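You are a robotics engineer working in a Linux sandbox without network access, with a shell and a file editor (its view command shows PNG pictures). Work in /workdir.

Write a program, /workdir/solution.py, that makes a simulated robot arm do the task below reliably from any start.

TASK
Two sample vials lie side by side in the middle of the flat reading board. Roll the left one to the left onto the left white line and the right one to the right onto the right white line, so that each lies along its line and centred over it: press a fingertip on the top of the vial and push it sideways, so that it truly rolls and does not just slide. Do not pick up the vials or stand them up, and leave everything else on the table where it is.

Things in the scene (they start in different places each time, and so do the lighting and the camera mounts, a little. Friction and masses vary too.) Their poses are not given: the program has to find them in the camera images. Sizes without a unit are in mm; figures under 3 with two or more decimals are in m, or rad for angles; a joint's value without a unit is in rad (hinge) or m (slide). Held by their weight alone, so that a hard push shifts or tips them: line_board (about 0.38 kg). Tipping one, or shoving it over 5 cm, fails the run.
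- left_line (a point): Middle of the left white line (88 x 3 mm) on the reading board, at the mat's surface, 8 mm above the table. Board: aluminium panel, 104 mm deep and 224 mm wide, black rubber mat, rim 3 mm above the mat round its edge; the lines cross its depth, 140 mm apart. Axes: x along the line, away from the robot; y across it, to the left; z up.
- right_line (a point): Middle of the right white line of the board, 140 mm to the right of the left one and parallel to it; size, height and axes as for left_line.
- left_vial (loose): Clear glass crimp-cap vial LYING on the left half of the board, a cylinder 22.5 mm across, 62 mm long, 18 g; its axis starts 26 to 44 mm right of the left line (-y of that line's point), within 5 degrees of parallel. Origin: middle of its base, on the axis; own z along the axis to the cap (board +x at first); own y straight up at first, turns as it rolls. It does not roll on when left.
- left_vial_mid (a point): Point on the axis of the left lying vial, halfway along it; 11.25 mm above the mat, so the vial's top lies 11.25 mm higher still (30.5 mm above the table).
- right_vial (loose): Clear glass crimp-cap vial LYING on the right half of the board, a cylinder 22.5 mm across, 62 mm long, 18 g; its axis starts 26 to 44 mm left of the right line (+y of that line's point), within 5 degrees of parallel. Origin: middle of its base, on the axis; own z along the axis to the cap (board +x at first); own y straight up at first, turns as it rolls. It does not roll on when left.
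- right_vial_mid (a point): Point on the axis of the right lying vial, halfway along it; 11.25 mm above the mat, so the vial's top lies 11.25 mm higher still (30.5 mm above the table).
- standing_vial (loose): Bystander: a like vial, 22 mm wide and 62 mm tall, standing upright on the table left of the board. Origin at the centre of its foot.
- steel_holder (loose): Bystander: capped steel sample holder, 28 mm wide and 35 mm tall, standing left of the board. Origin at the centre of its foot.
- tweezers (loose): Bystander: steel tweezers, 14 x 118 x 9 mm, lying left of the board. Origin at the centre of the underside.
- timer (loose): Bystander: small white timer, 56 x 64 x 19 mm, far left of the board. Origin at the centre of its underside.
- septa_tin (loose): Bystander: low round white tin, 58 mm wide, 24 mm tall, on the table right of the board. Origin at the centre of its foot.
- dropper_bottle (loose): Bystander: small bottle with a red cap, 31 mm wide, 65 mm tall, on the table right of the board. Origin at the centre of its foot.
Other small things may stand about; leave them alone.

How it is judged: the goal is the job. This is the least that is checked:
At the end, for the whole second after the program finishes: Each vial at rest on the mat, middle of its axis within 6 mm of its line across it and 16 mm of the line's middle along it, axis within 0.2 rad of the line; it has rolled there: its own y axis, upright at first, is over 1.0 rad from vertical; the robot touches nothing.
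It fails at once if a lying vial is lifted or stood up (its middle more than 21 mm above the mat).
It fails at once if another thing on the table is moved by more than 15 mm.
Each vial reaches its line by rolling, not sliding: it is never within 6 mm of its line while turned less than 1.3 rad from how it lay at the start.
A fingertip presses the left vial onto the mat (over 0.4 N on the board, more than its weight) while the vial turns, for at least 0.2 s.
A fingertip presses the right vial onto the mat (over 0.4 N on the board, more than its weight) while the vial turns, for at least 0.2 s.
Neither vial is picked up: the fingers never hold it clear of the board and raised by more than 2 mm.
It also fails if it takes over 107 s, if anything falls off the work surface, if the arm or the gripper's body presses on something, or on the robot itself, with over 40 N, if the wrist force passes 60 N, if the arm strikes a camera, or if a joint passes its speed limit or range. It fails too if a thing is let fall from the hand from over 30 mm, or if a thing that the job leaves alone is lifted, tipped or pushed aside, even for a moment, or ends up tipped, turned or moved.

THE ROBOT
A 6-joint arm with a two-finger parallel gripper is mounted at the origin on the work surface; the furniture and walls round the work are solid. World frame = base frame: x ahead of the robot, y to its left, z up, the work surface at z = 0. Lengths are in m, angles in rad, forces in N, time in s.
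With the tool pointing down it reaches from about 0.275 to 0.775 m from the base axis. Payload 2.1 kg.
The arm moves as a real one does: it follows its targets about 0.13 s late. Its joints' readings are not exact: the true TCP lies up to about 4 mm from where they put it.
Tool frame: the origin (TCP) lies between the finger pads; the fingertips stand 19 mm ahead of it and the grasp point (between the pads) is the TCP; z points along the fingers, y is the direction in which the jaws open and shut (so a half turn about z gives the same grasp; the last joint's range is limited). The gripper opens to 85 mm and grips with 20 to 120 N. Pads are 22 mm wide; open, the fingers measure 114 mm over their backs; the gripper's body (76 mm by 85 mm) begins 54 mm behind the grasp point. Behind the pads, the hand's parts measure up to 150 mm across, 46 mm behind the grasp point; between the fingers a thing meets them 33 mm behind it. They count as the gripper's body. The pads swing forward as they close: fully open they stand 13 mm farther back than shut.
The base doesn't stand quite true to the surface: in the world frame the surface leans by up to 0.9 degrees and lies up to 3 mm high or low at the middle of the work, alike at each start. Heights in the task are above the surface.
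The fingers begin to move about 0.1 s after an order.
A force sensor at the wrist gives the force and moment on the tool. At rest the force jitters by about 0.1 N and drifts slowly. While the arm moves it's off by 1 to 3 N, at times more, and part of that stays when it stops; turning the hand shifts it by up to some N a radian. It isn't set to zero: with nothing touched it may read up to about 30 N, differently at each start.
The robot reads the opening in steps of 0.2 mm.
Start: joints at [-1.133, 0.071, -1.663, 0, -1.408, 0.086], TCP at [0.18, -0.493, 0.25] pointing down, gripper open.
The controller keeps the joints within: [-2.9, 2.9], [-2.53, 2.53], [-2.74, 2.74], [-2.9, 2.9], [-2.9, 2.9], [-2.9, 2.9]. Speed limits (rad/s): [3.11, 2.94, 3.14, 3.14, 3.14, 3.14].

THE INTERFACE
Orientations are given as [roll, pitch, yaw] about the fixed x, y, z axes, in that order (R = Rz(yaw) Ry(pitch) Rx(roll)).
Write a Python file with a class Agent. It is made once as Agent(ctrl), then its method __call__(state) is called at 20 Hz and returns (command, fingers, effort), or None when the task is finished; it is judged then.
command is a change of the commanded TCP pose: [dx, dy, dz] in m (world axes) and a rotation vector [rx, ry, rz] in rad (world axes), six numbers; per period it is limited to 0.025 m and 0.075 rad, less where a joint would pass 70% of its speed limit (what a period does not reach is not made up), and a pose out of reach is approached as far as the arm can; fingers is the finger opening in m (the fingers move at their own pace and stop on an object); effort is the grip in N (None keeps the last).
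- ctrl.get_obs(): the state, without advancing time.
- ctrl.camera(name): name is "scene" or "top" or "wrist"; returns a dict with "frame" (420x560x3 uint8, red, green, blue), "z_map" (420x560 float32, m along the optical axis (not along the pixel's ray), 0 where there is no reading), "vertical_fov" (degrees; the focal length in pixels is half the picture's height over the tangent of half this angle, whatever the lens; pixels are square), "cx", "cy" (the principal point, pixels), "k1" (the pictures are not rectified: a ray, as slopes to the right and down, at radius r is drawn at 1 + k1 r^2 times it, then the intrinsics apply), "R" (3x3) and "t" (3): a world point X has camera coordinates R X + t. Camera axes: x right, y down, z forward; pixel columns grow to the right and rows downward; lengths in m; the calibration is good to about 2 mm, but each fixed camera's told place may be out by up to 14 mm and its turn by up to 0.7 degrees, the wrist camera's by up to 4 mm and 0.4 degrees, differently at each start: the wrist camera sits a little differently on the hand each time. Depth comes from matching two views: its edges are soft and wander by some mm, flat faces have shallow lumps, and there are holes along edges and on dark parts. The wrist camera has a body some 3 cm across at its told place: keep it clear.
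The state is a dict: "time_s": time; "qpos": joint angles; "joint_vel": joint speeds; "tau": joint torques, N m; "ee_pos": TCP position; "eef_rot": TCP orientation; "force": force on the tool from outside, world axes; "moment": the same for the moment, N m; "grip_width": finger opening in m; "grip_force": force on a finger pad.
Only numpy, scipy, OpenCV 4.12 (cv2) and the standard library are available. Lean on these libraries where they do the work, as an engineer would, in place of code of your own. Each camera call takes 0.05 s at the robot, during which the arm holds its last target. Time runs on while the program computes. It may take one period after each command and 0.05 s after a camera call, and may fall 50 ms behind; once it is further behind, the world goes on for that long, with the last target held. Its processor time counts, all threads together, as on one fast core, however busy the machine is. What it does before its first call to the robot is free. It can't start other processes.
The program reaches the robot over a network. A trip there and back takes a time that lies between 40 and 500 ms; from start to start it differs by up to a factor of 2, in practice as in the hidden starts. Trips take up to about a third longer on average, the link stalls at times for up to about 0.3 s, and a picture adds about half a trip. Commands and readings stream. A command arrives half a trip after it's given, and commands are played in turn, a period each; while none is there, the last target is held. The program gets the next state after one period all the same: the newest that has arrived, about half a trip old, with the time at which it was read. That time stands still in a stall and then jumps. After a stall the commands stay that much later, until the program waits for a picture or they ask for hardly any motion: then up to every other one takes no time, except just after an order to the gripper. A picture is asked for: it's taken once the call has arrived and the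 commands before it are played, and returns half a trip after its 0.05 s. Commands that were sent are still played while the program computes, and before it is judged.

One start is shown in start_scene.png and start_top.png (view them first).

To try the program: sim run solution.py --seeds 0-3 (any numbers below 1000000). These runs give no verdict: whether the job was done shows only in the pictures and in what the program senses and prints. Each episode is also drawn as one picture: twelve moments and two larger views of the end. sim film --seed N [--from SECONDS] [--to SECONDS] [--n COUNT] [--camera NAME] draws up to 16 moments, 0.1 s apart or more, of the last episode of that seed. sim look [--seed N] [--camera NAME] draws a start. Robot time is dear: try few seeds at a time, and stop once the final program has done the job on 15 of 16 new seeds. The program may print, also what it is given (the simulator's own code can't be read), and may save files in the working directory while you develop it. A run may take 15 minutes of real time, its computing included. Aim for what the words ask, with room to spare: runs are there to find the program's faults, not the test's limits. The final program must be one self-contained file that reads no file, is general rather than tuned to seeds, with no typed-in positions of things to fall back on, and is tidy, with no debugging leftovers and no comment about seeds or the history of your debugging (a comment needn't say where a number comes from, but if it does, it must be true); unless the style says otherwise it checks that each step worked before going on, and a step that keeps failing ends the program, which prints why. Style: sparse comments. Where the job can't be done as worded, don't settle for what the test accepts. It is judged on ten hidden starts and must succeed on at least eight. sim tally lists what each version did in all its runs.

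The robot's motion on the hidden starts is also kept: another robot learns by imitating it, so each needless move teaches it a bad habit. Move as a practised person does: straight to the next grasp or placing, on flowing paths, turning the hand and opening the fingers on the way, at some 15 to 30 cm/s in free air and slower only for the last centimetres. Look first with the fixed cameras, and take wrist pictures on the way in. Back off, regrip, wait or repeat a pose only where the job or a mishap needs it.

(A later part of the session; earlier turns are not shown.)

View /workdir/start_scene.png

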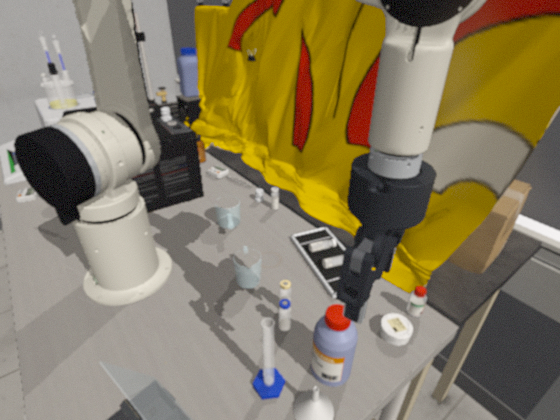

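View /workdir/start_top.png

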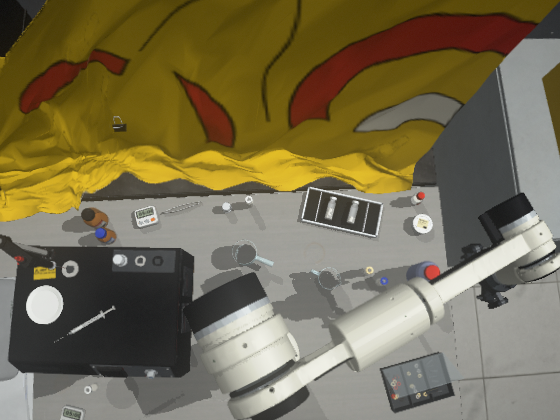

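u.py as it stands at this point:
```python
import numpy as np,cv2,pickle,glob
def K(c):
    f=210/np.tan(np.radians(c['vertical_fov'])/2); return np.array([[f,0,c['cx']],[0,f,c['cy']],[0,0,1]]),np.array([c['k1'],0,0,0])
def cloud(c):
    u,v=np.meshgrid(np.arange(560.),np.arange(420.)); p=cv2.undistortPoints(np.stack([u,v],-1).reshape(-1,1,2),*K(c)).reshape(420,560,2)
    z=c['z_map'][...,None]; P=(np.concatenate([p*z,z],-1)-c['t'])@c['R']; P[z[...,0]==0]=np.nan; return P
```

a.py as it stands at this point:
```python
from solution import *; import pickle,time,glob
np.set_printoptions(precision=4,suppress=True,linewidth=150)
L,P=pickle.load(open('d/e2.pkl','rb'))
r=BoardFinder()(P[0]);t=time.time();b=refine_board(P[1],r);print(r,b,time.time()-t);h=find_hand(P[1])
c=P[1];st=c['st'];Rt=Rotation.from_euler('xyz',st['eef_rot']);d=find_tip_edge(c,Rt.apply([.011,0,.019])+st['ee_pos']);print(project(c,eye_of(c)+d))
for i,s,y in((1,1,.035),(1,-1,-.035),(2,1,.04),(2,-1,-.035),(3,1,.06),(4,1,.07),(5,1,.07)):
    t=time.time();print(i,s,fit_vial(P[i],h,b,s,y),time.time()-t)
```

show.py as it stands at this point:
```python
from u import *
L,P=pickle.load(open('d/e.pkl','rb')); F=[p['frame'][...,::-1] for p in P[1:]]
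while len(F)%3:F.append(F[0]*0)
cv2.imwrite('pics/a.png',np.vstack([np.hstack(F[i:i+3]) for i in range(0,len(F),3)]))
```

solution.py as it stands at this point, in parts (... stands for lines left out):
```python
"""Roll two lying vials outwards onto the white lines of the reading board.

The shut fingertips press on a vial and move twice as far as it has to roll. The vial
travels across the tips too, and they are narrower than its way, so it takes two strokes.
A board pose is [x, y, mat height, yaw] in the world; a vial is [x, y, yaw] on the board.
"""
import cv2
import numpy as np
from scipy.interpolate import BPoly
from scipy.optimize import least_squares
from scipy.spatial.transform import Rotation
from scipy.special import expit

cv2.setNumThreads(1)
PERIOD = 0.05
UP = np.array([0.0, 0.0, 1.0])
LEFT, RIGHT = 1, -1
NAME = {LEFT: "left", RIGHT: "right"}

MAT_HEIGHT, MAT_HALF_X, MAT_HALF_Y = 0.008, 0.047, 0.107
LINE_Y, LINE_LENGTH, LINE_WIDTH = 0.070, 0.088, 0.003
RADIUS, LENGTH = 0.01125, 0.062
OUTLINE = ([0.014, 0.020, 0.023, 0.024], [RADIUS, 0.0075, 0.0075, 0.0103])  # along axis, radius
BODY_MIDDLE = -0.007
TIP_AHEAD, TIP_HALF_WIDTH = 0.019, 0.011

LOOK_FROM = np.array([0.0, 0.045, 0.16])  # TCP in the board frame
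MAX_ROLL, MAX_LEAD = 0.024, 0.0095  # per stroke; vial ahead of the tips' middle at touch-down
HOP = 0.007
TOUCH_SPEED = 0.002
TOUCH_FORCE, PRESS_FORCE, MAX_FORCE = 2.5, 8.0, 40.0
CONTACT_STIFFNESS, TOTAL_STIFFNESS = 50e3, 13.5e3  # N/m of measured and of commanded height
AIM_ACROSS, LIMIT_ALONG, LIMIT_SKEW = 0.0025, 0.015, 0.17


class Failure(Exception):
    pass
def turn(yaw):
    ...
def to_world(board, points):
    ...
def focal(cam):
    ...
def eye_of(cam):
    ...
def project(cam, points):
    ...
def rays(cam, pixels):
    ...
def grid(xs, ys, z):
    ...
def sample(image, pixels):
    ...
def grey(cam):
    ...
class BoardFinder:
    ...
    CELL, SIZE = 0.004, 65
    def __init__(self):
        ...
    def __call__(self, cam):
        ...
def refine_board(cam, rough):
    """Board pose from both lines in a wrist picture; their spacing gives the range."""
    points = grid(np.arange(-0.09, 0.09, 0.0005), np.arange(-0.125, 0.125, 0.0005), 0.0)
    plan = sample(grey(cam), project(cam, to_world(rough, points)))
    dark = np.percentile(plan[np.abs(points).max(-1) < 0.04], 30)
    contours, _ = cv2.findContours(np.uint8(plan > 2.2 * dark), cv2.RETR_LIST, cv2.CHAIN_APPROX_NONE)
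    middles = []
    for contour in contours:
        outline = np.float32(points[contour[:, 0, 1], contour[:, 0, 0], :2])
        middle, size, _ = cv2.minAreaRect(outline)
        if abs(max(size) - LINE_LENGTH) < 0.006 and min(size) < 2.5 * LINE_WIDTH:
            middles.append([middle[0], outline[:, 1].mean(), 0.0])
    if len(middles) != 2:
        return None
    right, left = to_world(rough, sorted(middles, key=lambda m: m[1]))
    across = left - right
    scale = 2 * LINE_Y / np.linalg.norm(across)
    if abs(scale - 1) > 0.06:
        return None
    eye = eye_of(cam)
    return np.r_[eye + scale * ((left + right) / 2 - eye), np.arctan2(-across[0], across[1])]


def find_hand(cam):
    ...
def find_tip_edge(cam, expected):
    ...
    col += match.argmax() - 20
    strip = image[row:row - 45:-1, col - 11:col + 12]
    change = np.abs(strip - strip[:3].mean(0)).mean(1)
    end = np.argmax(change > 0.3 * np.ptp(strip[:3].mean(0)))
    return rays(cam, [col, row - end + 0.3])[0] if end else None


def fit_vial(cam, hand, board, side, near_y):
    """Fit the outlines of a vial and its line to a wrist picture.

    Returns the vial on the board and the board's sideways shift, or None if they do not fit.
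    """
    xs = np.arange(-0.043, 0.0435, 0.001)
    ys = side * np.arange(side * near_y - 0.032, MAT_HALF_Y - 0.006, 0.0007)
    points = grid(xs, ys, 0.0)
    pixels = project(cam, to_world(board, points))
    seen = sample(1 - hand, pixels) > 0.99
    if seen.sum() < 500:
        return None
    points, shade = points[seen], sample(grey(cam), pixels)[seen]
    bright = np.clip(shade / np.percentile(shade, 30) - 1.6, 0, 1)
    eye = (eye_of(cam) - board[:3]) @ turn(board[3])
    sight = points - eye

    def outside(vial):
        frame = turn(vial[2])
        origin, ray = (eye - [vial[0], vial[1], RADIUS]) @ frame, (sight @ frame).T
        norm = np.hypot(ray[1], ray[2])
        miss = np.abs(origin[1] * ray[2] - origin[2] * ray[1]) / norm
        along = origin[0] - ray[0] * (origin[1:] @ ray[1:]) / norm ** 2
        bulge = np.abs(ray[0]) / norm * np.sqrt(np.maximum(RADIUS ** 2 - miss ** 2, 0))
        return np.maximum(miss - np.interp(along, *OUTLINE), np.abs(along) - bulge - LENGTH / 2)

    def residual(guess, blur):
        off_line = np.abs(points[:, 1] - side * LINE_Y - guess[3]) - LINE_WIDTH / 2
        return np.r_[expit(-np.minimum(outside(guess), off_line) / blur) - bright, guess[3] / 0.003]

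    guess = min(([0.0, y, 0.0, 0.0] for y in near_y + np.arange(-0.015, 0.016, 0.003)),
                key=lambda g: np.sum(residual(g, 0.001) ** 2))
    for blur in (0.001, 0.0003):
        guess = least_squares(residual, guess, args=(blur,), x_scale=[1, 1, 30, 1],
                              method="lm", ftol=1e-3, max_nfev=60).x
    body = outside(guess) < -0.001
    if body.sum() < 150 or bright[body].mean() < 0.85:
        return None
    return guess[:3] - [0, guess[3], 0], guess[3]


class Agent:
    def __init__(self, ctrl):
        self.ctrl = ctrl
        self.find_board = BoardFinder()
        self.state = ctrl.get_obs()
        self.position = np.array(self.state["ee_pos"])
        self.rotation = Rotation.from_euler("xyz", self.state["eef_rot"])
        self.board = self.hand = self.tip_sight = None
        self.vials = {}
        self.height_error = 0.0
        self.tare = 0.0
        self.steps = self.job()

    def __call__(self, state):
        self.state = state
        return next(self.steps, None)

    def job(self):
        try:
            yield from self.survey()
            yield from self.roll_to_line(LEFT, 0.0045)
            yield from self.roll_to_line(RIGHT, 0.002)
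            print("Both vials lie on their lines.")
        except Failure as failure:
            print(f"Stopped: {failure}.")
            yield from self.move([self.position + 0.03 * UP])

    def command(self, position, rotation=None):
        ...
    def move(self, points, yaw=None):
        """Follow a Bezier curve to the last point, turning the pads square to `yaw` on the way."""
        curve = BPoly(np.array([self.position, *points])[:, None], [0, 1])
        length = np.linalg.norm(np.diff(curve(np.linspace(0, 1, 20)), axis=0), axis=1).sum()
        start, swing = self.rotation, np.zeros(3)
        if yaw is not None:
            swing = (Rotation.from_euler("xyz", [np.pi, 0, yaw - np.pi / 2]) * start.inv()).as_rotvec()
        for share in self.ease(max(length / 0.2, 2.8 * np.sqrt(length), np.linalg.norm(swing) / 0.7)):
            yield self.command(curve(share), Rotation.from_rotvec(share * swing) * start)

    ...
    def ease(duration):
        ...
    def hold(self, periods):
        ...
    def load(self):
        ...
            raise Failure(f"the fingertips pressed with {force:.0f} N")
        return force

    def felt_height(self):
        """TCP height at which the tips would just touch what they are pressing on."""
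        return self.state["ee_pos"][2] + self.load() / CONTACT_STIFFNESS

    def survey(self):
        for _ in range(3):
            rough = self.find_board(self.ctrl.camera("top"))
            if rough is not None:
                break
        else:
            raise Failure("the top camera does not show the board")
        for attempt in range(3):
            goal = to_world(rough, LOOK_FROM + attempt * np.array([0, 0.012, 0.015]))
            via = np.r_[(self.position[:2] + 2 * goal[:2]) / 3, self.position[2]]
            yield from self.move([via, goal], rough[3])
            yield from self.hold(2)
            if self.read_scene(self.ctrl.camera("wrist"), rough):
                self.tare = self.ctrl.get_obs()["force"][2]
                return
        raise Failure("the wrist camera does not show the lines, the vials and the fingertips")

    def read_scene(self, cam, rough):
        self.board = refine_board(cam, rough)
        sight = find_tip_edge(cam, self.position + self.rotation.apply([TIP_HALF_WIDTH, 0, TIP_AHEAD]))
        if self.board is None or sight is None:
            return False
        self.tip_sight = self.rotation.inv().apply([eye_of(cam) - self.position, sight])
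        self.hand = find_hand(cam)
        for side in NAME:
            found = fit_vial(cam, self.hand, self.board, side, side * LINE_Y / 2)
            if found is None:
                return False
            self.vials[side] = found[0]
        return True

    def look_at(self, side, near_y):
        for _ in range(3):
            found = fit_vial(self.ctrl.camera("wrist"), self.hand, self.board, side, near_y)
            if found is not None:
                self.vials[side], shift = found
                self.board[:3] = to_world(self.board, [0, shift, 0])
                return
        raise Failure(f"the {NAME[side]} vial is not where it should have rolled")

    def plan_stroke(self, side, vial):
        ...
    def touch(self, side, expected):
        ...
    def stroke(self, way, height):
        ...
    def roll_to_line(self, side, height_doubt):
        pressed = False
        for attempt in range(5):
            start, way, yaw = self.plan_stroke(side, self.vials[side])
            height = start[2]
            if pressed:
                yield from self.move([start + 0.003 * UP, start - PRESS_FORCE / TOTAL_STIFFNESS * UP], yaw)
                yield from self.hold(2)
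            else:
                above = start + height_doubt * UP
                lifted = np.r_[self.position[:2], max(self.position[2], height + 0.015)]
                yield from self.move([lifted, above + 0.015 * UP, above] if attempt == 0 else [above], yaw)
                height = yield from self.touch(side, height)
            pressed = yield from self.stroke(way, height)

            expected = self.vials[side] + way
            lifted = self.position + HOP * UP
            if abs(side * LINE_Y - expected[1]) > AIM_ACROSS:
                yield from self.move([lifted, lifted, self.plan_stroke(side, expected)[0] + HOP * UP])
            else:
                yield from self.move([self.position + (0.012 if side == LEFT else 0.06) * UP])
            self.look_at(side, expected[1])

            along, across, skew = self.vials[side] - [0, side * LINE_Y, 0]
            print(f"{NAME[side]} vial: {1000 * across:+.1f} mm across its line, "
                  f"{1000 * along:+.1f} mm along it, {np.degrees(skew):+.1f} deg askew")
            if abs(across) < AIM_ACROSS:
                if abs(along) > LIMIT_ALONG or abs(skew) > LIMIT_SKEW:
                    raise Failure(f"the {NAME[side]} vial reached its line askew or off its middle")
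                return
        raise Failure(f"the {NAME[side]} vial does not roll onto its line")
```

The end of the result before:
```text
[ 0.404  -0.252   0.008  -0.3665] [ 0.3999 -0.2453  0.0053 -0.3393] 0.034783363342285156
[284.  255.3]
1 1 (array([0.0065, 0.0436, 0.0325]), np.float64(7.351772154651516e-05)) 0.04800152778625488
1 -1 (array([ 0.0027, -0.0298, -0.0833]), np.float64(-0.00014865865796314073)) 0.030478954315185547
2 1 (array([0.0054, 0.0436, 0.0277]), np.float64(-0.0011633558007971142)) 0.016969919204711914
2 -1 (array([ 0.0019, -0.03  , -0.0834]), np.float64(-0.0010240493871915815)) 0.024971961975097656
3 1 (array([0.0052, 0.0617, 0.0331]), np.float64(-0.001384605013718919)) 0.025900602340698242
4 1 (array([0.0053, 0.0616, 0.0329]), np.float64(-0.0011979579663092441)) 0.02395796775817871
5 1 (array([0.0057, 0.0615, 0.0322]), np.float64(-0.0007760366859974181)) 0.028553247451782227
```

```bash
cd /workdir; cat solution.py wrap.txt > dbg.py; sim run dbg.py --seeds 0-3
cat > plot.py <<'E'
from u import *
import os,sys
R=[]
for f in sorted(glob.glob('d/r*'),key=os.path.getmtime)[-int(sys.argv[1]):]:
    L,P=pickle.load(open(f,'rb')); im=np.full((240,1600,3),255,'u1')
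    for k in range(0,31,10): cv2.line(im,(0,210-6*k),(1600,210-6*k),(200,200,200))
    for k in range(25): cv2.line(im,(k*70,0),(k*70,240),(225,225,225))
    t=np.array([l['time_s'] for l in L]);z0=min(l['cmd'][2] for l in L)
    for v,c in(([l['force'][2]-L[-1]['tare'] for l in L],(0,0,255)),([(l['cmd'][2]-z0)*3e3 for l in L],(0,160,0)),([(l['ee_pos'][2]-z0)*3e3 for l in L],(255,0,0)),([-4+2*(l['tag']=='roll') for l in L],(0,0,0))):
        cv2.polylines(im,[np.c_[t*70,210-6*np.array(v)].astype('i4')],0,c,1,cv2.LINE_AA)
    cv2.putText(im,f,(5,20),0,.6,0);R.append(im)
cv2.imwrite('pics/a.png',np.vstack(R))
E
python3 plot.py 4
```

View /workdir/pics/a.png

```text
seed 0: ran (21.17 s, 0.11 s of it while the program computed)
  peaks (forces smoothed over 0.04 s; joint_speed as a share of its limit): {'wrist_N': 13.12, 'joint_speed': 0.38}
  printed:
      scene True [ 0.404  -0.252   0.008  -0.3665] [ 0.3997 -0.2453  0.0055 -0.336 ] [array([  6.7, -26.4,   1.7]), array([ 2.6, 40.1, -5. ])]
      herr -1.82
      way 13.2 pressed True herr -1.83
    left vial: -13.7 mm across its line, +5.5 mm along it, +1.7 deg askew
      way 13.7 pressed True herr -1.76
    left vial: +0.2 mm across its line, +5.6 mm along it, +1.5 deg askew
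      herr -2.18
      way -20.1 pressed True herr -2.22
    right vial: +20.7 mm across its line, +0.8 mm along it, -5.3 deg askew
      way -20.7 pressed True herr -2.30
    right vial: +1.0 mm across its line, -0.6 mm along it, -5.4 deg askew
    Both vials lie on their lines.
       d/r0966006.pkl
seed 1: ran (20.99 s, 0.1 s of it while the program computed)
  peaks (forces smoothed over 0.04 s; joint_speed as a share of its limit): {'wrist_N': 18.88, 'joint_speed': 0.32}
  printed:
      scene True [ 0.388  -0.184   0.008  -0.1047] [ 0.3991 -0.1987  0.0046 -0.1065] [array([  0.3, -37.2,  -0.8]), array([ 3. , 26.1,  0. ])]
      herr -1.46
      way 18.6 pressed True herr -0.97
    left vial: -17.9 mm across its line, +1.0 mm along it, -1.6 deg askew
      way 17.9 pressed True herr -0.86
    left vial: +0.1 mm across its line, +1.8 mm along it, -2.2 deg askew
      herr -1.18
      way -13.1 pressed True herr -1.21
    right vial: +14.5 mm across its line, +2.6 mm along it, -1.4 deg askew
      way -14.5 pressed True herr -1.26
    right vial: -0.1 mm across its line, +2.6 mm along it, -1.1 deg askew
    Both vials lie on their lines.
       d/r0292448.pkl
seed 2: ran (19.67 s, 0.12 s of it while the program computed)
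  peaks (forces smoothed over 0.04 s; joint_speed as a share of its limit): {'wrist_N': 15.69, 'joint_speed': 0.37}
  printed:
      scene True [ 0.404  -0.248   0.008  -0.3142] [ 0.3896 -0.2424  0.0037 -0.3287] [array([  4.1, -32.9,  -4. ]), array([ 0.6, 36. , -3.4])]
      herr -0.31
      way 16.5 pressed True herr -0.10
    left vial: -16.6 mm across its line, +5.9 mm along it, -4.4 deg askew
      way 16.6 pressed True herr 0.01
    left vial: -0.2 mm across its line, +6.7 mm along it, -4.4 deg askew
      herr -0.44
      way -18.0 pressed True herr -0.49
    right vial: +18.3 mm across its line, -0.0 mm along it, -3.8 deg askew
      way -18.3 pressed True herr -0.58
    right vial: +0.4 mm across its line, -0.9 mm along it, -4.0 deg askew
    Both vials lie on their lines.
       d/r0071890.pkl
seed 3: ran (22.1 s, 0.11 s of it while the program computed)
  peaks (forces smoothed over 0.04 s; joint_speed as a share of its limit): {'wrist_N': 18.77, 'joint_speed': 0.35}
  printed:
      scene False [ 0.388  -0.264   0.008  -0.2094] None []
      scene True [ 0.388  -0.264   0.008  -0.2094] [ 0.3856 -0.2498  0.0057 -0.195 ] [array([ -1.6, -38.2,  -3.5]), array([ 5.3, 27.8,  0. ])]
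      herr -2.72
      way 19.1 pressed True herr -2.23
    left vial: -19.0 mm across its line, -0.9 mm along it, -4.1 deg askew
      way 19.0 pressed True herr -2.11
    left vial: +0.0 mm across its line, +0.7 mm along it, -4.0 deg askew
      herr -2.49
      way -13.9 pressed True herr -2.53
    right vial: +14.4 mm across its line, +5.0 mm along it, -0.9 deg askew
      way -14.4 pressed True herr -2.60
    right vial: -0.2 mm across its line, +5.6 mm along it, -0.7 deg askew
    Both vials lie on their lines.
       d/r0885936.pkl
seed 0 drawn, picture: /workdir/pics/film_12_0.png
seed 1 drawn, picture: /workdir/pics/film_12_1.png
seed 2 drawn, picture: /workdir/pics/film_12_2.png
seed 3 drawn, picture: /workdir/pics/film_12_3.png
4 run
```

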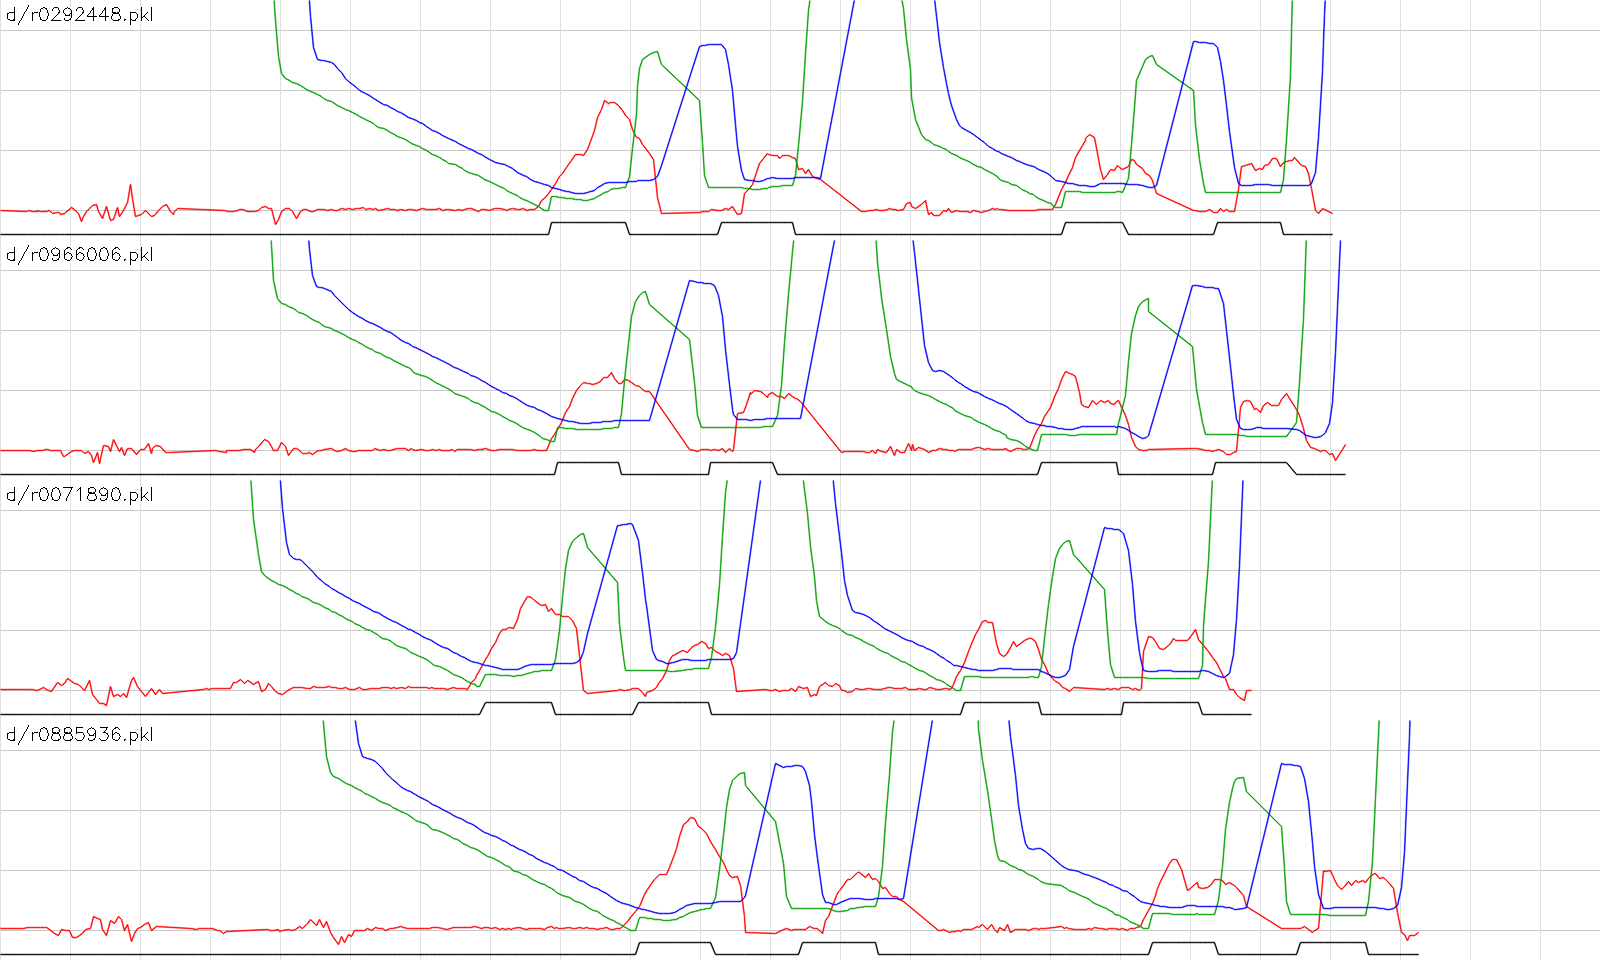

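```bash
cd /workdir; sed -i 's/method="lm", ftol=1e-3, max_nfev=60/ftol=1e-4, max_nfev=12/; s/x_scale=\[1, 1, 30, 1\]/x_scale=[1, 1, 30, 1]/' solution.py; cat > a.py <<'E'
from solution import *; import pickle,time,glob
from u import cloud
np.set_printoptions(precision=2,suppress=True,linewidth=190)
O=[]
for f in ['0966006','0292448','0071890','0885936']:
    L,P=pickle.load(open('d/r%s.pkl'%f,'rb'));r=BoardFinder()(P[0]);c=P[-5];b=refine_board(c,r);h=find_hand(c)
    d=find_tip_edge(c,c['rot']@[.011,0,.019]+c['cmd']);px=project(c,eye_of(c)+d);e,s=np.array([eye_of(c)-c['cmd'],d])@c['rot']
    c2=P[-4];e2=(eye_of(c2)-c2['cmd'])@c2['rot']
    print(f,px,'eye',e*1e3,e2*1e3,(eye_of(c)-c['st']['ee_pos'])@c['rot']*1e3,'edge',(e+s*(.019-e[2])/s[2])*1e3,'paddepth',1e3*np.median(c['z_map'][int(px[1])+12:int(px[1])+36,int(px[0])-10:int(px[0])+11]))
    for sd in(1,-1):
        t=time.time();print(fit_vial(c,h,b,sd,sd*.035)[0]*[1e3,1e3,57.3],time.time()-t)
    O+=[P[1]['frame'],P[-3]['frame'],P[-1]['frame']]
cv2.imwrite('pics/a.png',np.vstack([np.hstack(O[i:i+3]) for i in (0,6,9)])[...,::-1])
E
OMP_NUM_THREADS=1 python3 a.py
```

View /workdir/pics/a.png

```text
0966006 [284.  255.3] eye [  75.37    0.78 -125.11] [  69.28    0.76 -123.48] [  75.12    0.85 -124.38] edge [ 6.19  1.94 19.  ] paddepth 130.6939
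[ 6.83 43.56  1.7 ] 0.042777061462402344
[  2.65 -29.87  -4.96] 0.026315927505493164
0292448 [274.  254.3] eye [  75.96    1.12 -125.54] [  70.83    0.67 -124.59] [  75.59    1.1  -124.83] edge [ 7.08 -2.43 19.  ] paddepth 130.6878
[ 0.29 32.75 -0.74] 0.022490978240966797
[  3.01 -43.91   0.03] 0.019670486450195312
0071890 [283.  256.3] eye [  75.41    0.81 -125.08] [  68.5     0.74 -123.74] [  75.13    0.86 -124.32] edge [ 5.74  1.48 19.  ] paddepth 128.9498
[ 4.16 37.09 -3.99] 0.03491997718811035
[  0.6  -33.98  -3.35] 0.03729128837585449
0885936 [282.  251.3] eye [  75.29    0.51 -123.79] [  67.82    0.55 -124.21] [  75.15    0.6  -123.39] edge [ 8.89  0.35 19.  ] paddepth 128.85275
[-1.52 31.8  -3.49] 0.03841423988342285
[  5.42 -42.2    0.06] 0.03946805000305176
```

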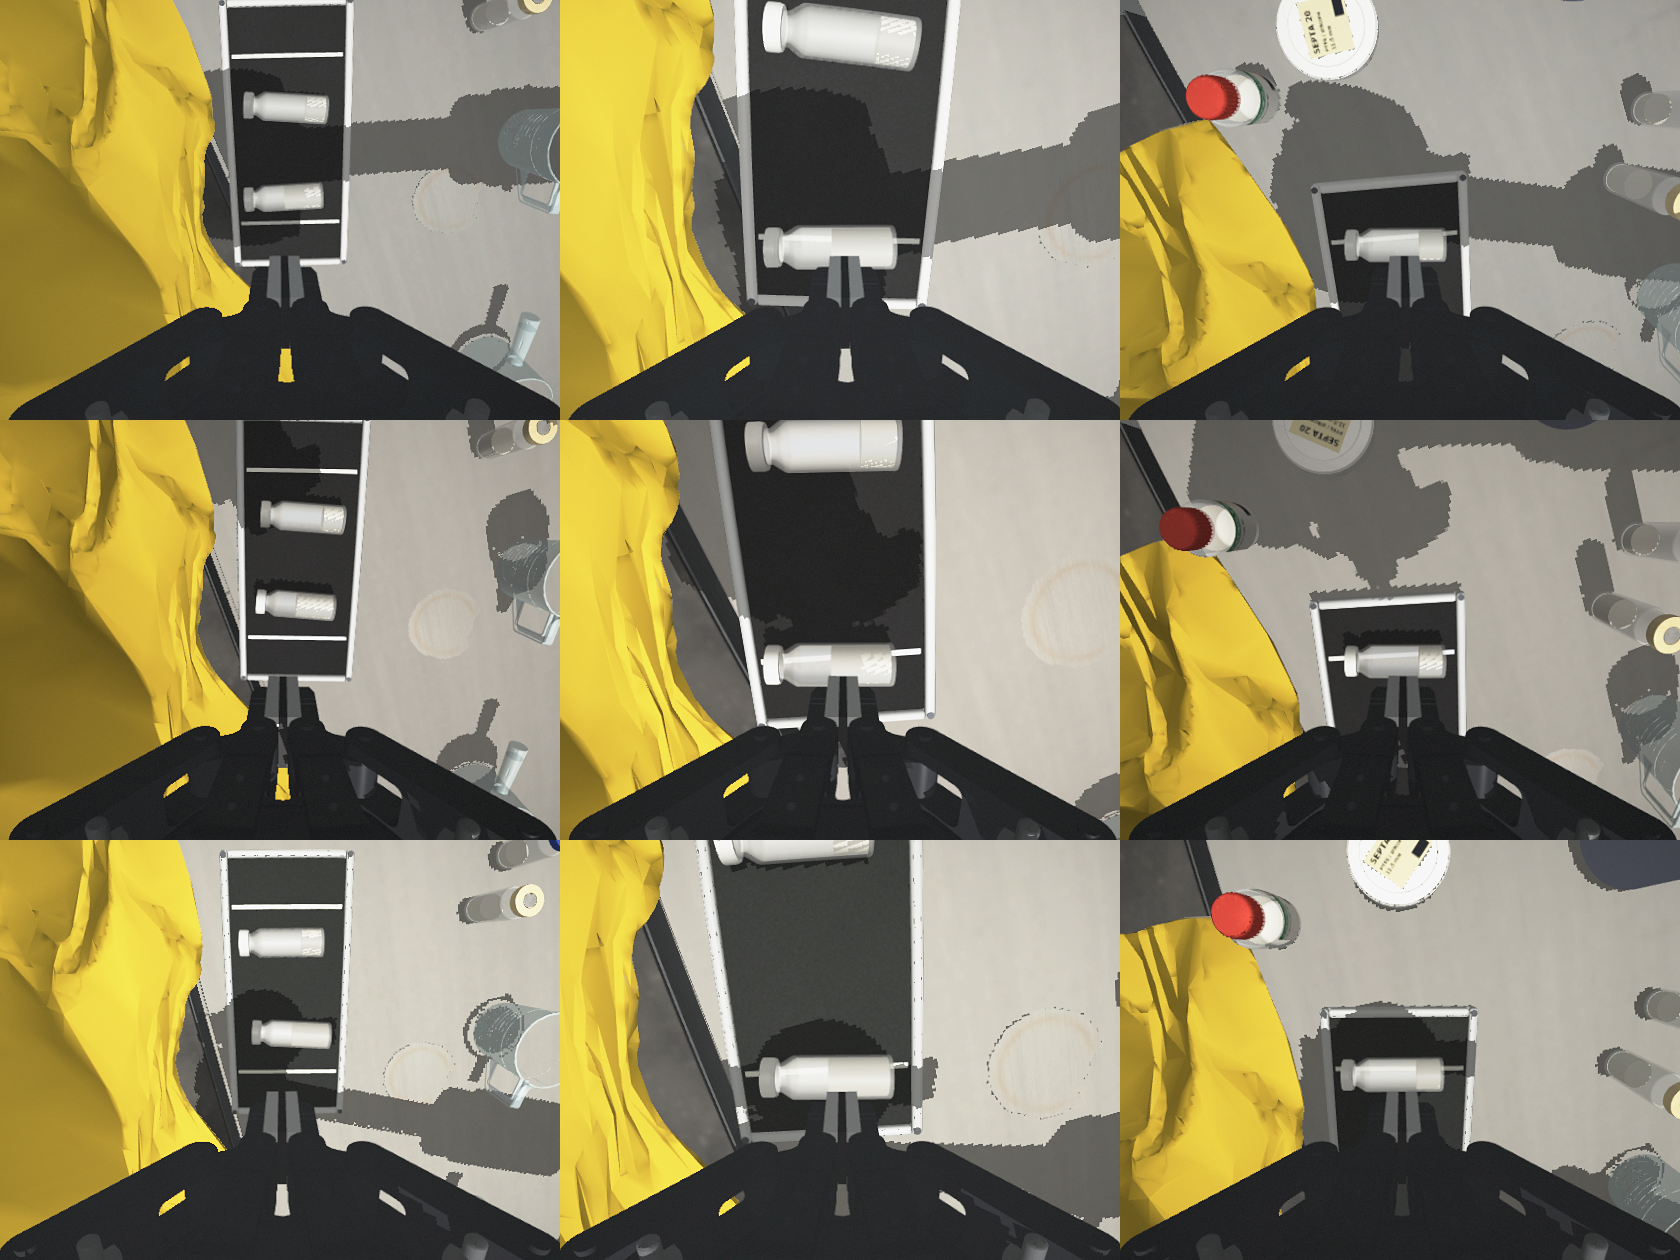

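```bash
cd /workdir; python3 - <<'E'
s=open('solution.py').read()
s=s.replace('''    dark = np.percentile(plan[np.abs(points).max(-1) < 0.04], 30)
    contours, _ = cv2.findContours(np.uint8(plan > 2.2 * dark), cv2''','''    mat = cv2.morphologyEx(plan, cv2.MORPH_OPEN, np.ones((1, 17)))
    contours, _ = cv2.findContours(np.uint8(plan > 1.8 * mat), cv2''')
s=s.replace('''    if len(middles) != 2:
        return None
    right, left = to_world(rough, sorted(middles, key=lambda m: m[1]))
''','''    if len(middles) < 2:
        return None
    pairs = combinations(to_world(rough, sorted(middles, key=lambda m: m[1])), 2)
    right, left = min(pairs, key=lambda p: abs(np.linalg.norm(p[1] - p[0]) - 2 * LINE_Y))
''')
s=s.replace('import cv2\n','from itertools import combinations\n\nimport cv2\n',1)
s=s.replace('''    points, shade = points[seen], sample(grey(cam), pixels)[seen]
    bright = np.clip(shade / np.percentile(shade, 30) - 1.6, 0, 1)
''','''    # On a log scale, shadowed glass stays apart from the lit mat.
    points, shade = points[seen], 45 * np.log1p(sample(grey(cam), pixels)[seen])
    split, _ = cv2.threshold(np.uint8(shade)[None], 0, 1, cv2.THRESH_OTSU)
    bright = expit((shade - split) / 3)
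''')
open('solution.py','w').write(s)
E
cat > a.py <<'E'
from solution import *; import pickle,time,glob,sys,os
np.set_printoptions(precision=2,suppress=True,linewidth=190)
im=np.full((700,1400,3),255,'u1')
for k in range(-5,30,5): cv2.line(im,(300+k*40,0),(300+k*40,700),(200,200,200));cv2.putText(im,str(k),(300+k*40,690),0,.6,0)
for k in range(4): cv2.line(im,(0,150+k*150),(1400,150+k*150),(200,200,200))
for f in sorted(glob.glob('d/r*'),key=os.path.getmtime)[-int(sys.argv[1]):]:
    L,P=pickle.load(open(f,'rb'));r=BoardFinder()(P[0]);c=P[1];b=refine_board(c,r);h=find_hand(c)
    d=find_tip_edge(c,c['rot']@[.011,0,.019]+c['cmd']);e,s=np.array([eye_of(c)-c['cmd'],d])@c['rot']
    V={sd:fit_vial(c,h,b,sd,sd*.035)[0] for sd in(1,-1)};print(f,b*1e3,project(c,eye_of(c)+d),L[-1]['he']*1e3,(e[2]+.124)*1e3)
    for k,sd in zip((-4,-3,-2,-1),(1,1,-1,-1)):
        v,sh=fit_vial(P[k],h,b,sd,sd*.07 if k%2 else (V[sd][1]+sd*.07)/2);print('  ',V[sd]*[1e3,1e3,57.3],v*[1e3,1e3,57.3],round(sh*1e3,2))
        S=[l for l in L if P[k-1]['st']['time_s']+.2<l['time_s']<P[k]['st']['time_s'] and l['force'][2]-l['tare']>1.2 and l['ee_pos'][2]<b[2]+.045]
        yaw=b[3]+V[sd][2];ey=turn(yaw)[:,1];v0=to_world(b,[V[sd][0],V[sd][1]+sh,0])@ey
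        y=np.array([l['ee_pos']@ey for l in S]);z=np.array([l['ee_pos'][2]+(l['force'][2]-l['tare'])/5e4 for l in S])
        ex=(e+s*(.019+S[-1]['he']-e[2])/s[2])[0];rel=v0+(y-y[0])/2-(y-ex)
        cv2.polylines(im,[np.c_[300+rel*4e4,150-(z-np.percentile(z,85))*3e5].astype('i4')],0,(0,0,255) if sd>0 else (255,0,0),1,cv2.LINE_AA);V[sd]=v
cv2.imwrite('pics/a.png',im)
E
OMP_NUM_THREADS=1 python3 a.py 4
```

View /workdir/pics/a.png

View /workdir/pics/film_12_0.png

```text
d/r0292448.pkl [ 399.19 -198.72    4.48 -108.34] [274.  254.3] -1.2617679703914864 -1.540627044498727
   [ 0.37 32.86 -0.74] [ 0.93 51.69 -1.46] -0.67
   [ 0.93 51.69 -1.46] [ 1.72 69.89 -1.68] -1.15
   [  3.14 -43.75   0.42] [  2.84 -55.92  -0.79] -0.53
   [  2.84 -55.92  -0.79] [  3.01 -70.5   -0.56] 0.11
d/r0966006.pkl [ 399.92 -245.39    5.44 -339.52] [284.  255.3] -2.303325470915385 -1.1092444946455282
   [ 6.35 43.59  1.93] [ 5.23 56.49  1.9 ] -0.91
   [ 5.23 56.49  1.9 ] [ 4.95 70.25  1.57] -1.2
   [  2.72 -29.96  -4.77] [  0.75 -49.58  -5.14] -0.61
   [  0.75 -49.58  -5.14] [ -0.56 -69.05  -5.34] -0.2
d/r0071890.pkl [ 389.67 -242.46    3.84 -323.35] [283.  256.3] -0.582733022700177 -1.0818326874371398
   [ 4.26 37.01 -4.42] [ 5.9  53.1  -4.55] -0.77
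   [ 5.9  53.1  -4.55] [ 6.91 69.67 -4.88] -0.62
   [ -0.04 -33.96  -3.59] [ -0.23 -51.56  -4.24] -0.38
   [ -0.23 -51.56  -4.24] [ -1.39 -69.54  -4.11] -0.22
d/r0885936.pkl [ 385.84 -249.97    6.01 -198.68] [282.  250.3] -2.5966611857610316 -1.166319809805666
   [-2.08 31.81 -3.43] [-1.17 51.08 -4.06] -1.24
   [-1.17 51.08 -4.06] [ 0.43 70.12 -3.98] -1.37
   [  5.51 -42.27  -0.01] [  5.03 -55.46  -0.95] -1.12
   [  5.03 -55.46  -0.95] [  5.58 -69.99  -0.58] -0.31
```

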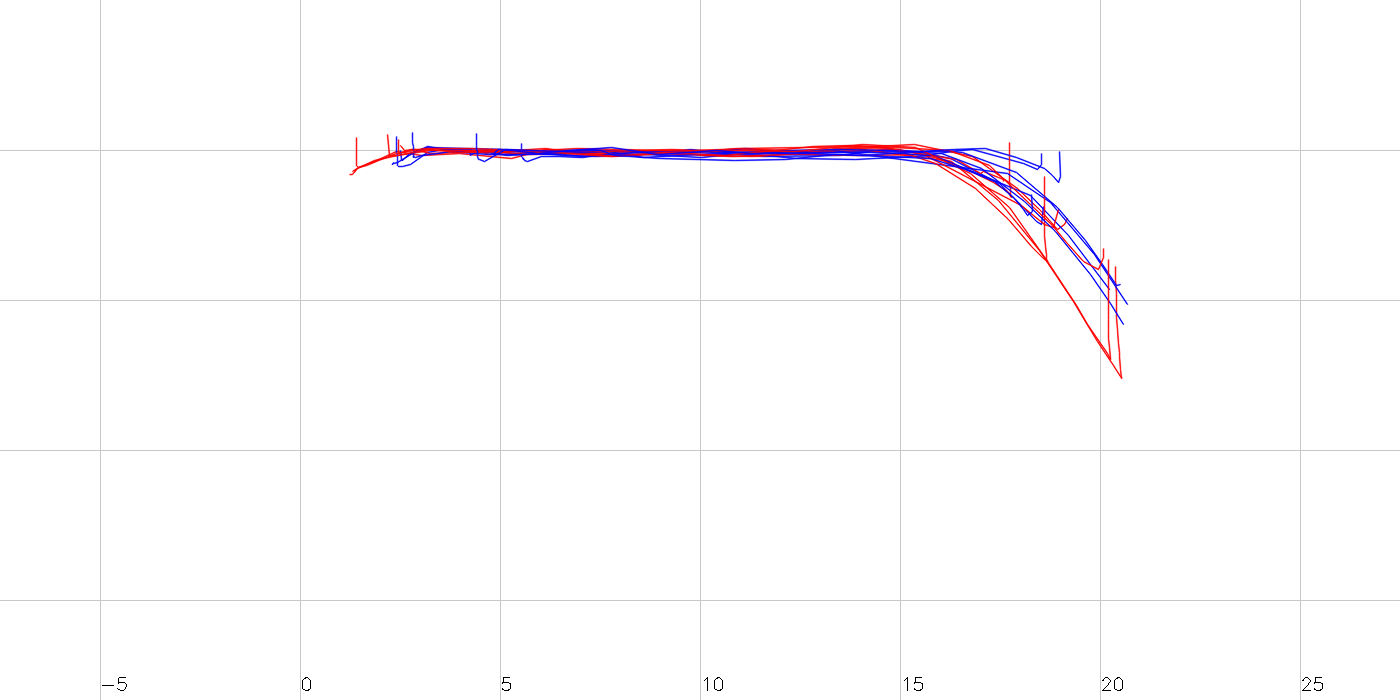

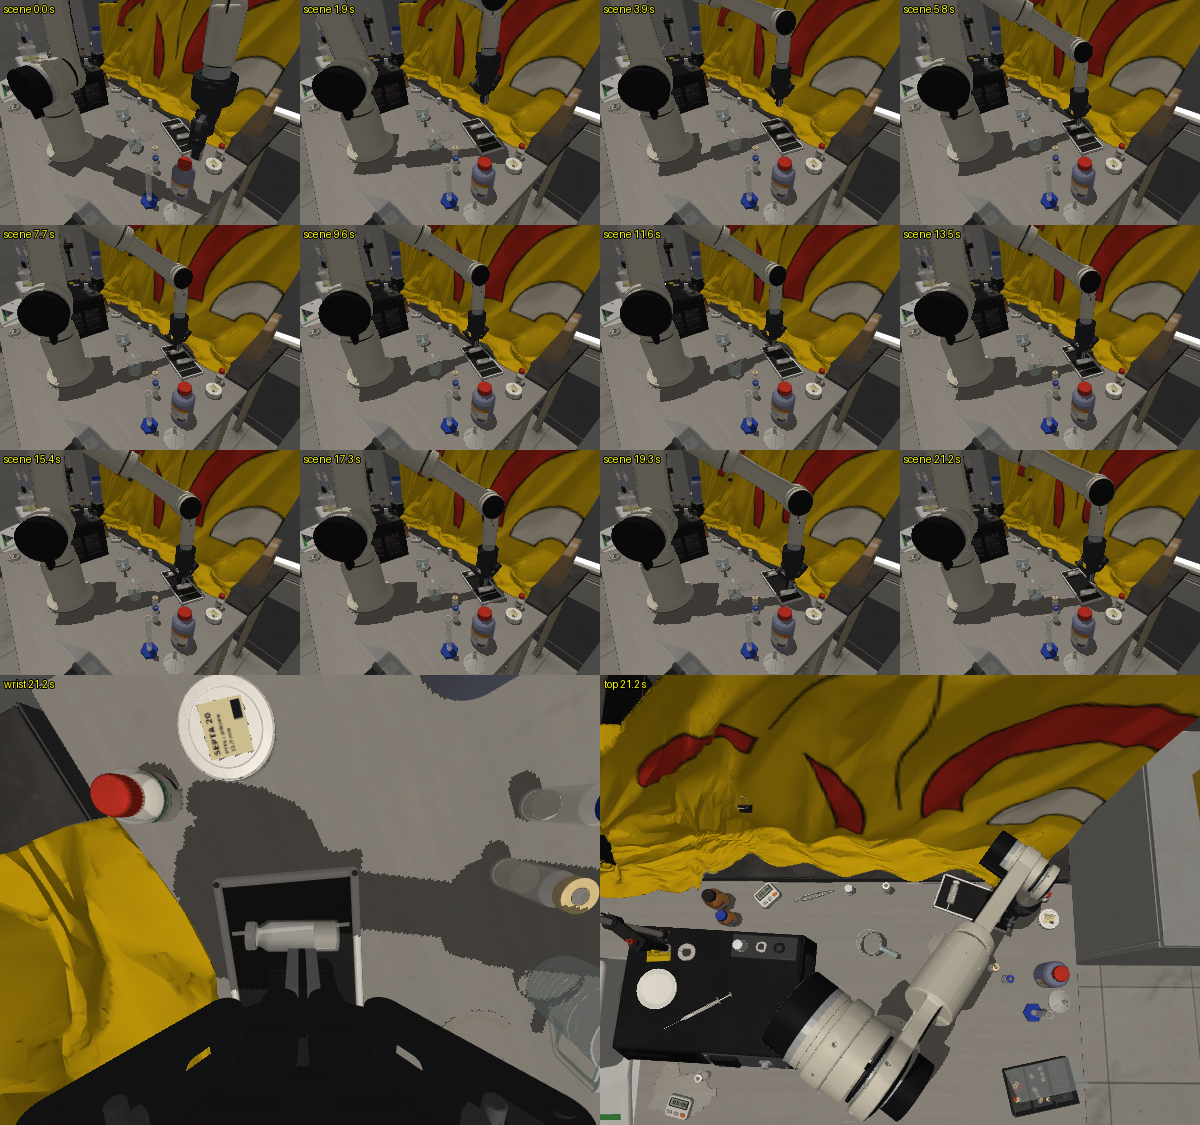

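```bash
cd /workdir; python3 - <<'E'
s=open('solution.py').read()
def R(a,b):
    global s
    assert a in s,a
    s=s.replace(a,b)
R('TIP_AHEAD, TIP_HALF_WIDTH = 0.019, 0.011\n','''TIP_AHEAD, TIP_EDGE = 0.019, 0.009  # tool z and x of the tips' edge as the wrist camera sees it
TIP_HALF_FLAT, TIP_CORNER = 0.0065, 0.007
''')
R('TIP_HALF_WIDTH','TIP_EDGE')
R("MAX_ROLL, MAX_LEAD = 0.024, 0.0095  # per stroke; vial ahead of the tips' middle at touch-down","MAX_ROLL = 0.025  # per stroke")
R('TOUCH_SPEED = 0.002','TOUCH_SPEED = 0.003')
R('2.5, 8.0, 40.0','2.5, 9.0, 45.0')
R('LEFT, 0.0045','LEFT, height_doubt=0.002');R('RIGHT, 0.002)','RIGHT, height_doubt=0.001)')
R('board, side, near_y):','board, side):')
R('np.arange(side * near_y - 0.032, MAT_HALF_Y','np.arange(0.003, MAT_HALF_Y')
R('near_y + np.arange(-0.015, 0.016, 0.003)','side * np.arange(0.018, 0.095, 0.004)')
R(', side, side * LINE_Y / 2)',', side)')
R('''                self.tare = self.ctrl.get_obs()["force"][2]\n''','')
R('''class Agent:''','''def hand_down(yaw):
    """Hand pointing down, jaws along `yaw`, camera on the right."""
    return Rotation.from_euler("xyz", [np.pi, 0, yaw - np.pi / 2])


def corner_dip(way, share):
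    """How much lower the tips sit when, at this share of a stroke, a rounded corner is on the vial."""
    beyond = max(abs(share - 0.5) * np.linalg.norm(way) - TIP_HALF_FLAT, 0)
    return beyond ** 2 / (2 * (RADIUS + TIP_CORNER))


class Agent:''')
R('(Rotation.from_euler("xyz", [np.pi, 0, yaw - np.pi / 2]) * start','(hand_down(yaw) * start')
R('''        self.tare = 0.0
''','''        self.tare, self.forces_since_look = 0.0, []
''')
R('''        self.state = state
''','''        self.state = state
        self.forces_since_look.append(state["force"][2])
''')
R('self.read_scene(self.ctrl.camera("wrist"), rough)','self.read_scene(self.wrist_picture(), rough)')
R('''    def survey(self):''','''    def wrist_picture(self):
        self.forces_since_look = []
        return self.ctrl.camera("wrist")

    def survey(self):''')
s=s[:s.index('    def look_at(')]+'''    def look_at(self, side):
        for attempt in range(3):
            if attempt:
                yield from self.move([self.position + turn(self.board[3]) @ [0, 0.02, 0.03]])
            found = fit_vial(self.wrist_picture(), self.hand, self.board, side)
            if found is not None:
                self.vials[side], shift = found
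                self.board[:3] = to_world(self.board, [0, shift, 0])
                return
        raise Failure(f"the {NAME[side]} vial is no longer seen on its half of the board")

    def plan_stroke(self, side, vial):
        """TCP at touch-down, the vial's way in the board frame, and its yaw in the world."""
        remaining = (side * LINE_Y - vial[1]) / np.cos(vial[2])
        roll = remaining / max(np.ceil(abs(remaining) / MAX_ROLL), 1)
        frame, yaw = turn(vial[2]), self.board[3] + vial[2]
        top = to_world(self.board, [*vial[:2], 2 * RADIUS] + frame @ [BODY_MIDDLE, -roll / 2, 0])
        # Aim with the tips as the camera sees them, so that its mounting error cancels.
        eye, sight = self.tip_sight
        edge = eye + sight * (TIP_AHEAD + self.height_error - eye[2]) / sight[2]
        return top - hand_down(yaw).apply(edge - [TIP_EDGE, 0, 0]), frame @ [0, roll, 0], yaw

    def touch(self, side, expected):
        """Creep down until the vial is felt; returns how much higher than expected it was."""
        self.tare = np.median(self.forces_since_look)
        felt, last_time = 0, None
        while felt < 2:
            if self.position[2] < expected - 0.009:
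                raise Failure(f"the fingertips did not meet the {NAME[side]} vial")
            fresh = self.state["time_s"] != last_time
            last_time = self.state["time_s"]
            yield self.command(self.position - (fresh and not felt) * TOUCH_SPEED * PERIOD * UP)
            arrived = self.state["ee_pos"][2] < self.position[2] + 0.003
            felt = felt + 1 if self.load() > TOUCH_FORCE and arrived else 0
        return self.felt_height() - expected

    def stroke(self, start, way, rise, twist):
        """Roll the vial along `way` under a steady load; returns whether the load was felt."""
        travel, loads, rotation = 2 * turn(self.board[3]) @ way, [], self.rotation
        for share in np.r_[self.ease(0.35 + np.linalg.norm(travel) / 0.06), 1, 1]:
            loads.append(self.load())
            if loads[-1] > TOUCH_FORCE:
                reached = np.clip((self.state["ee_pos"] - start) @ travel / (travel @ travel), 0, 1)
                rise += 0.3 * (self.felt_height() + corner_dip(way, reached) - start[2] - rise)
            sink = corner_dip(way, share) + PRESS_FORCE / TOTAL_STIFFNESS
            yield self.command(start + share * travel + (rise - sink) * UP,
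                               Rotation.from_rotvec(share * twist * UP) * rotation)
        self.height_error += rise
        return np.median(loads[-5:]) > TOUCH_FORCE

    def roll_to_line(self, side, height_doubt):
        pressed = False
        for attempt in range(5):
            start, way, yaw = self.plan_stroke(side, self.vials[side])
            contact, rise = start - corner_dip(way, 0) * UP, 0.0
            if pressed:
                yield from self.move([contact + 0.003 * UP, contact - PRESS_FORCE / TOTAL_STIFFNESS * UP], yaw)
                yield from self.hold(2)
            else:
                above = contact + height_doubt * UP
                arch = 0.02 if attempt == 0 else 0.003
                yield from self.move([above + arch * UP, above], yaw)
                rise = yield from self.touch(side, contact[2])
            pressed = yield from self.stroke(start, way, rise, -self.vials[side][2])

            expected = self.vials[side] + way
            if abs(side * LINE_Y - expected[1]) > AIM_ACROSS:
                lifted = self.position + HOP * UP
                yield from self.move([lifted, lifted, self.plan_stroke(side, expected)[0] + HOP * UP])
            else:
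                yield from self.move([self.position + LIFT_TO_SEE[side] * UP])
            yield from self.look_at(side)
'''+s[s.index('\n            along, across, skew ='):]
R('HOP = 0.007\n','HOP = 0.007\nLIFT_TO_SEE = {LEFT: 0.012, RIGHT: 0.06}  # the right vial ends up behind the fingers\n')
open('solution.py','w').write(s)
w=open('wrap.txt').read().replace('stroke(s,w,h)','stroke(s,p,w,*h)').replace('stroke(w,h)','stroke(p,w,*h)').replace("print('  herr %.2f'%(1e3*s.height_error)); ","print('  rise %.2f'%(1e3*r)); ")
open('wrap.txt','w').write(w)
E
cat solution.py wrap.txt > dbg.py; sim run dbg.py --seeds 0,2,3; python3 plot.py 3
```

View /workdir/pics/a.png

```text
seed 0: ran (18.71 s, 0.23 s of it while the program computed)
  peaks (forces smoothed over 0.04 s; joint_speed as a share of its limit): {'wrist_N': 21.03, 'joint_speed': 0.38}
  printed:
      scene True [ 0.404  -0.252   0.008  -0.3665] [ 0.3999 -0.2454  0.0054 -0.3395] [array([  6.4, -26.4,   1.9]), array([ 2.7, 40. , -4.8])]
      rise -1.77
      way 13.2 pressed True herr -1.79
    left vial: -13.5 mm across its line, +5.5 mm along it, +1.8 deg askew
      way 13.5 pressed True herr -1.74
    left vial: +0.1 mm across its line, +5.2 mm along it, +1.7 deg askew
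      rise -0.31
      way -20.0 pressed True herr -2.21
    right vial: +20.3 mm across its line, +0.1 mm along it, -5.1 deg askew
      way -20.3 pressed True herr -2.31
    right vial: +0.4 mm across its line, -1.0 mm along it, -5.3 deg askew
    Both vials lie on their lines.
       d/r0966006.pkl
seed 2: ran (17.27 s, 0.17 s of it while the program computed)
  peaks (forces smoothed over 0.04 s; joint_speed as a share of its limit): {'wrist_N': 15.82, 'joint_speed': 0.37}
  printed:
      scene True [ 0.404  -0.248   0.008  -0.3142] [ 0.3897 -0.2425  0.0038 -0.3233] [array([  4.3, -33. ,  -4.4]), array([-0. , 36. , -3.6])]
      rise -0.21
      way 16.5 pressed True herr -0.28
    left vial: -17.2 mm across its line, +6.1 mm along it, -4.5 deg askew
      way 17.2 pressed True herr -0.18
    left vial: +0.1 mm across its line, +7.1 mm along it, -4.7 deg askew
      rise -0.38
      way -18.0 pressed True herr -0.67
    right vial: +18.3 mm across its line, -0.3 mm along it, -4.1 deg askew
      way -18.3 pressed True herr -0.76
    right vial: +0.1 mm across its line, -1.2 mm along it, -3.9 deg askew
    Both vials lie on their lines.
       d/r0071890.pkl
seed 3: ran (18.22 s, 0.17 s of it while the program computed)
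  peaks (forces smoothed over 0.04 s; joint_speed as a share of its limit): {'wrist_N': 15.52, 'joint_speed': 0.35}
  printed:
      scene True [ 0.388  -0.264   0.008  -0.2094] [ 0.3858 -0.25    0.006  -0.1987] [array([ -2.1, -38.2,  -3.4]), array([ 5.5, 27.7, -0. ])]
      rise -2.41
      way 19.1 pressed True herr -2.53
    left vial: -19.0 mm across its line, -1.3 mm along it, -3.8 deg askew
      way 19.0 pressed True herr -2.44
    left vial: +0.1 mm across its line, -0.2 mm along it, -3.9 deg askew
      rise -0.39
      way -13.9 pressed True herr -2.83
    right vial: +14.2 mm across its line, +4.6 mm along it, -0.6 deg askew
      way -14.2 pressed True herr -2.93
    right vial: +0.3 mm across its line, +5.6 mm along it, -0.3 deg askew
    Both vials lie on their lines.
       d/r0885936.pkl
seed 0 drawn, picture: /workdir/pics/film_15_0.png
seed 2 drawn, picture: /workdir/pics/film_15_2.png
seed 3 drawn, picture: /workdir/pics/film_15_3.png
3 run
```

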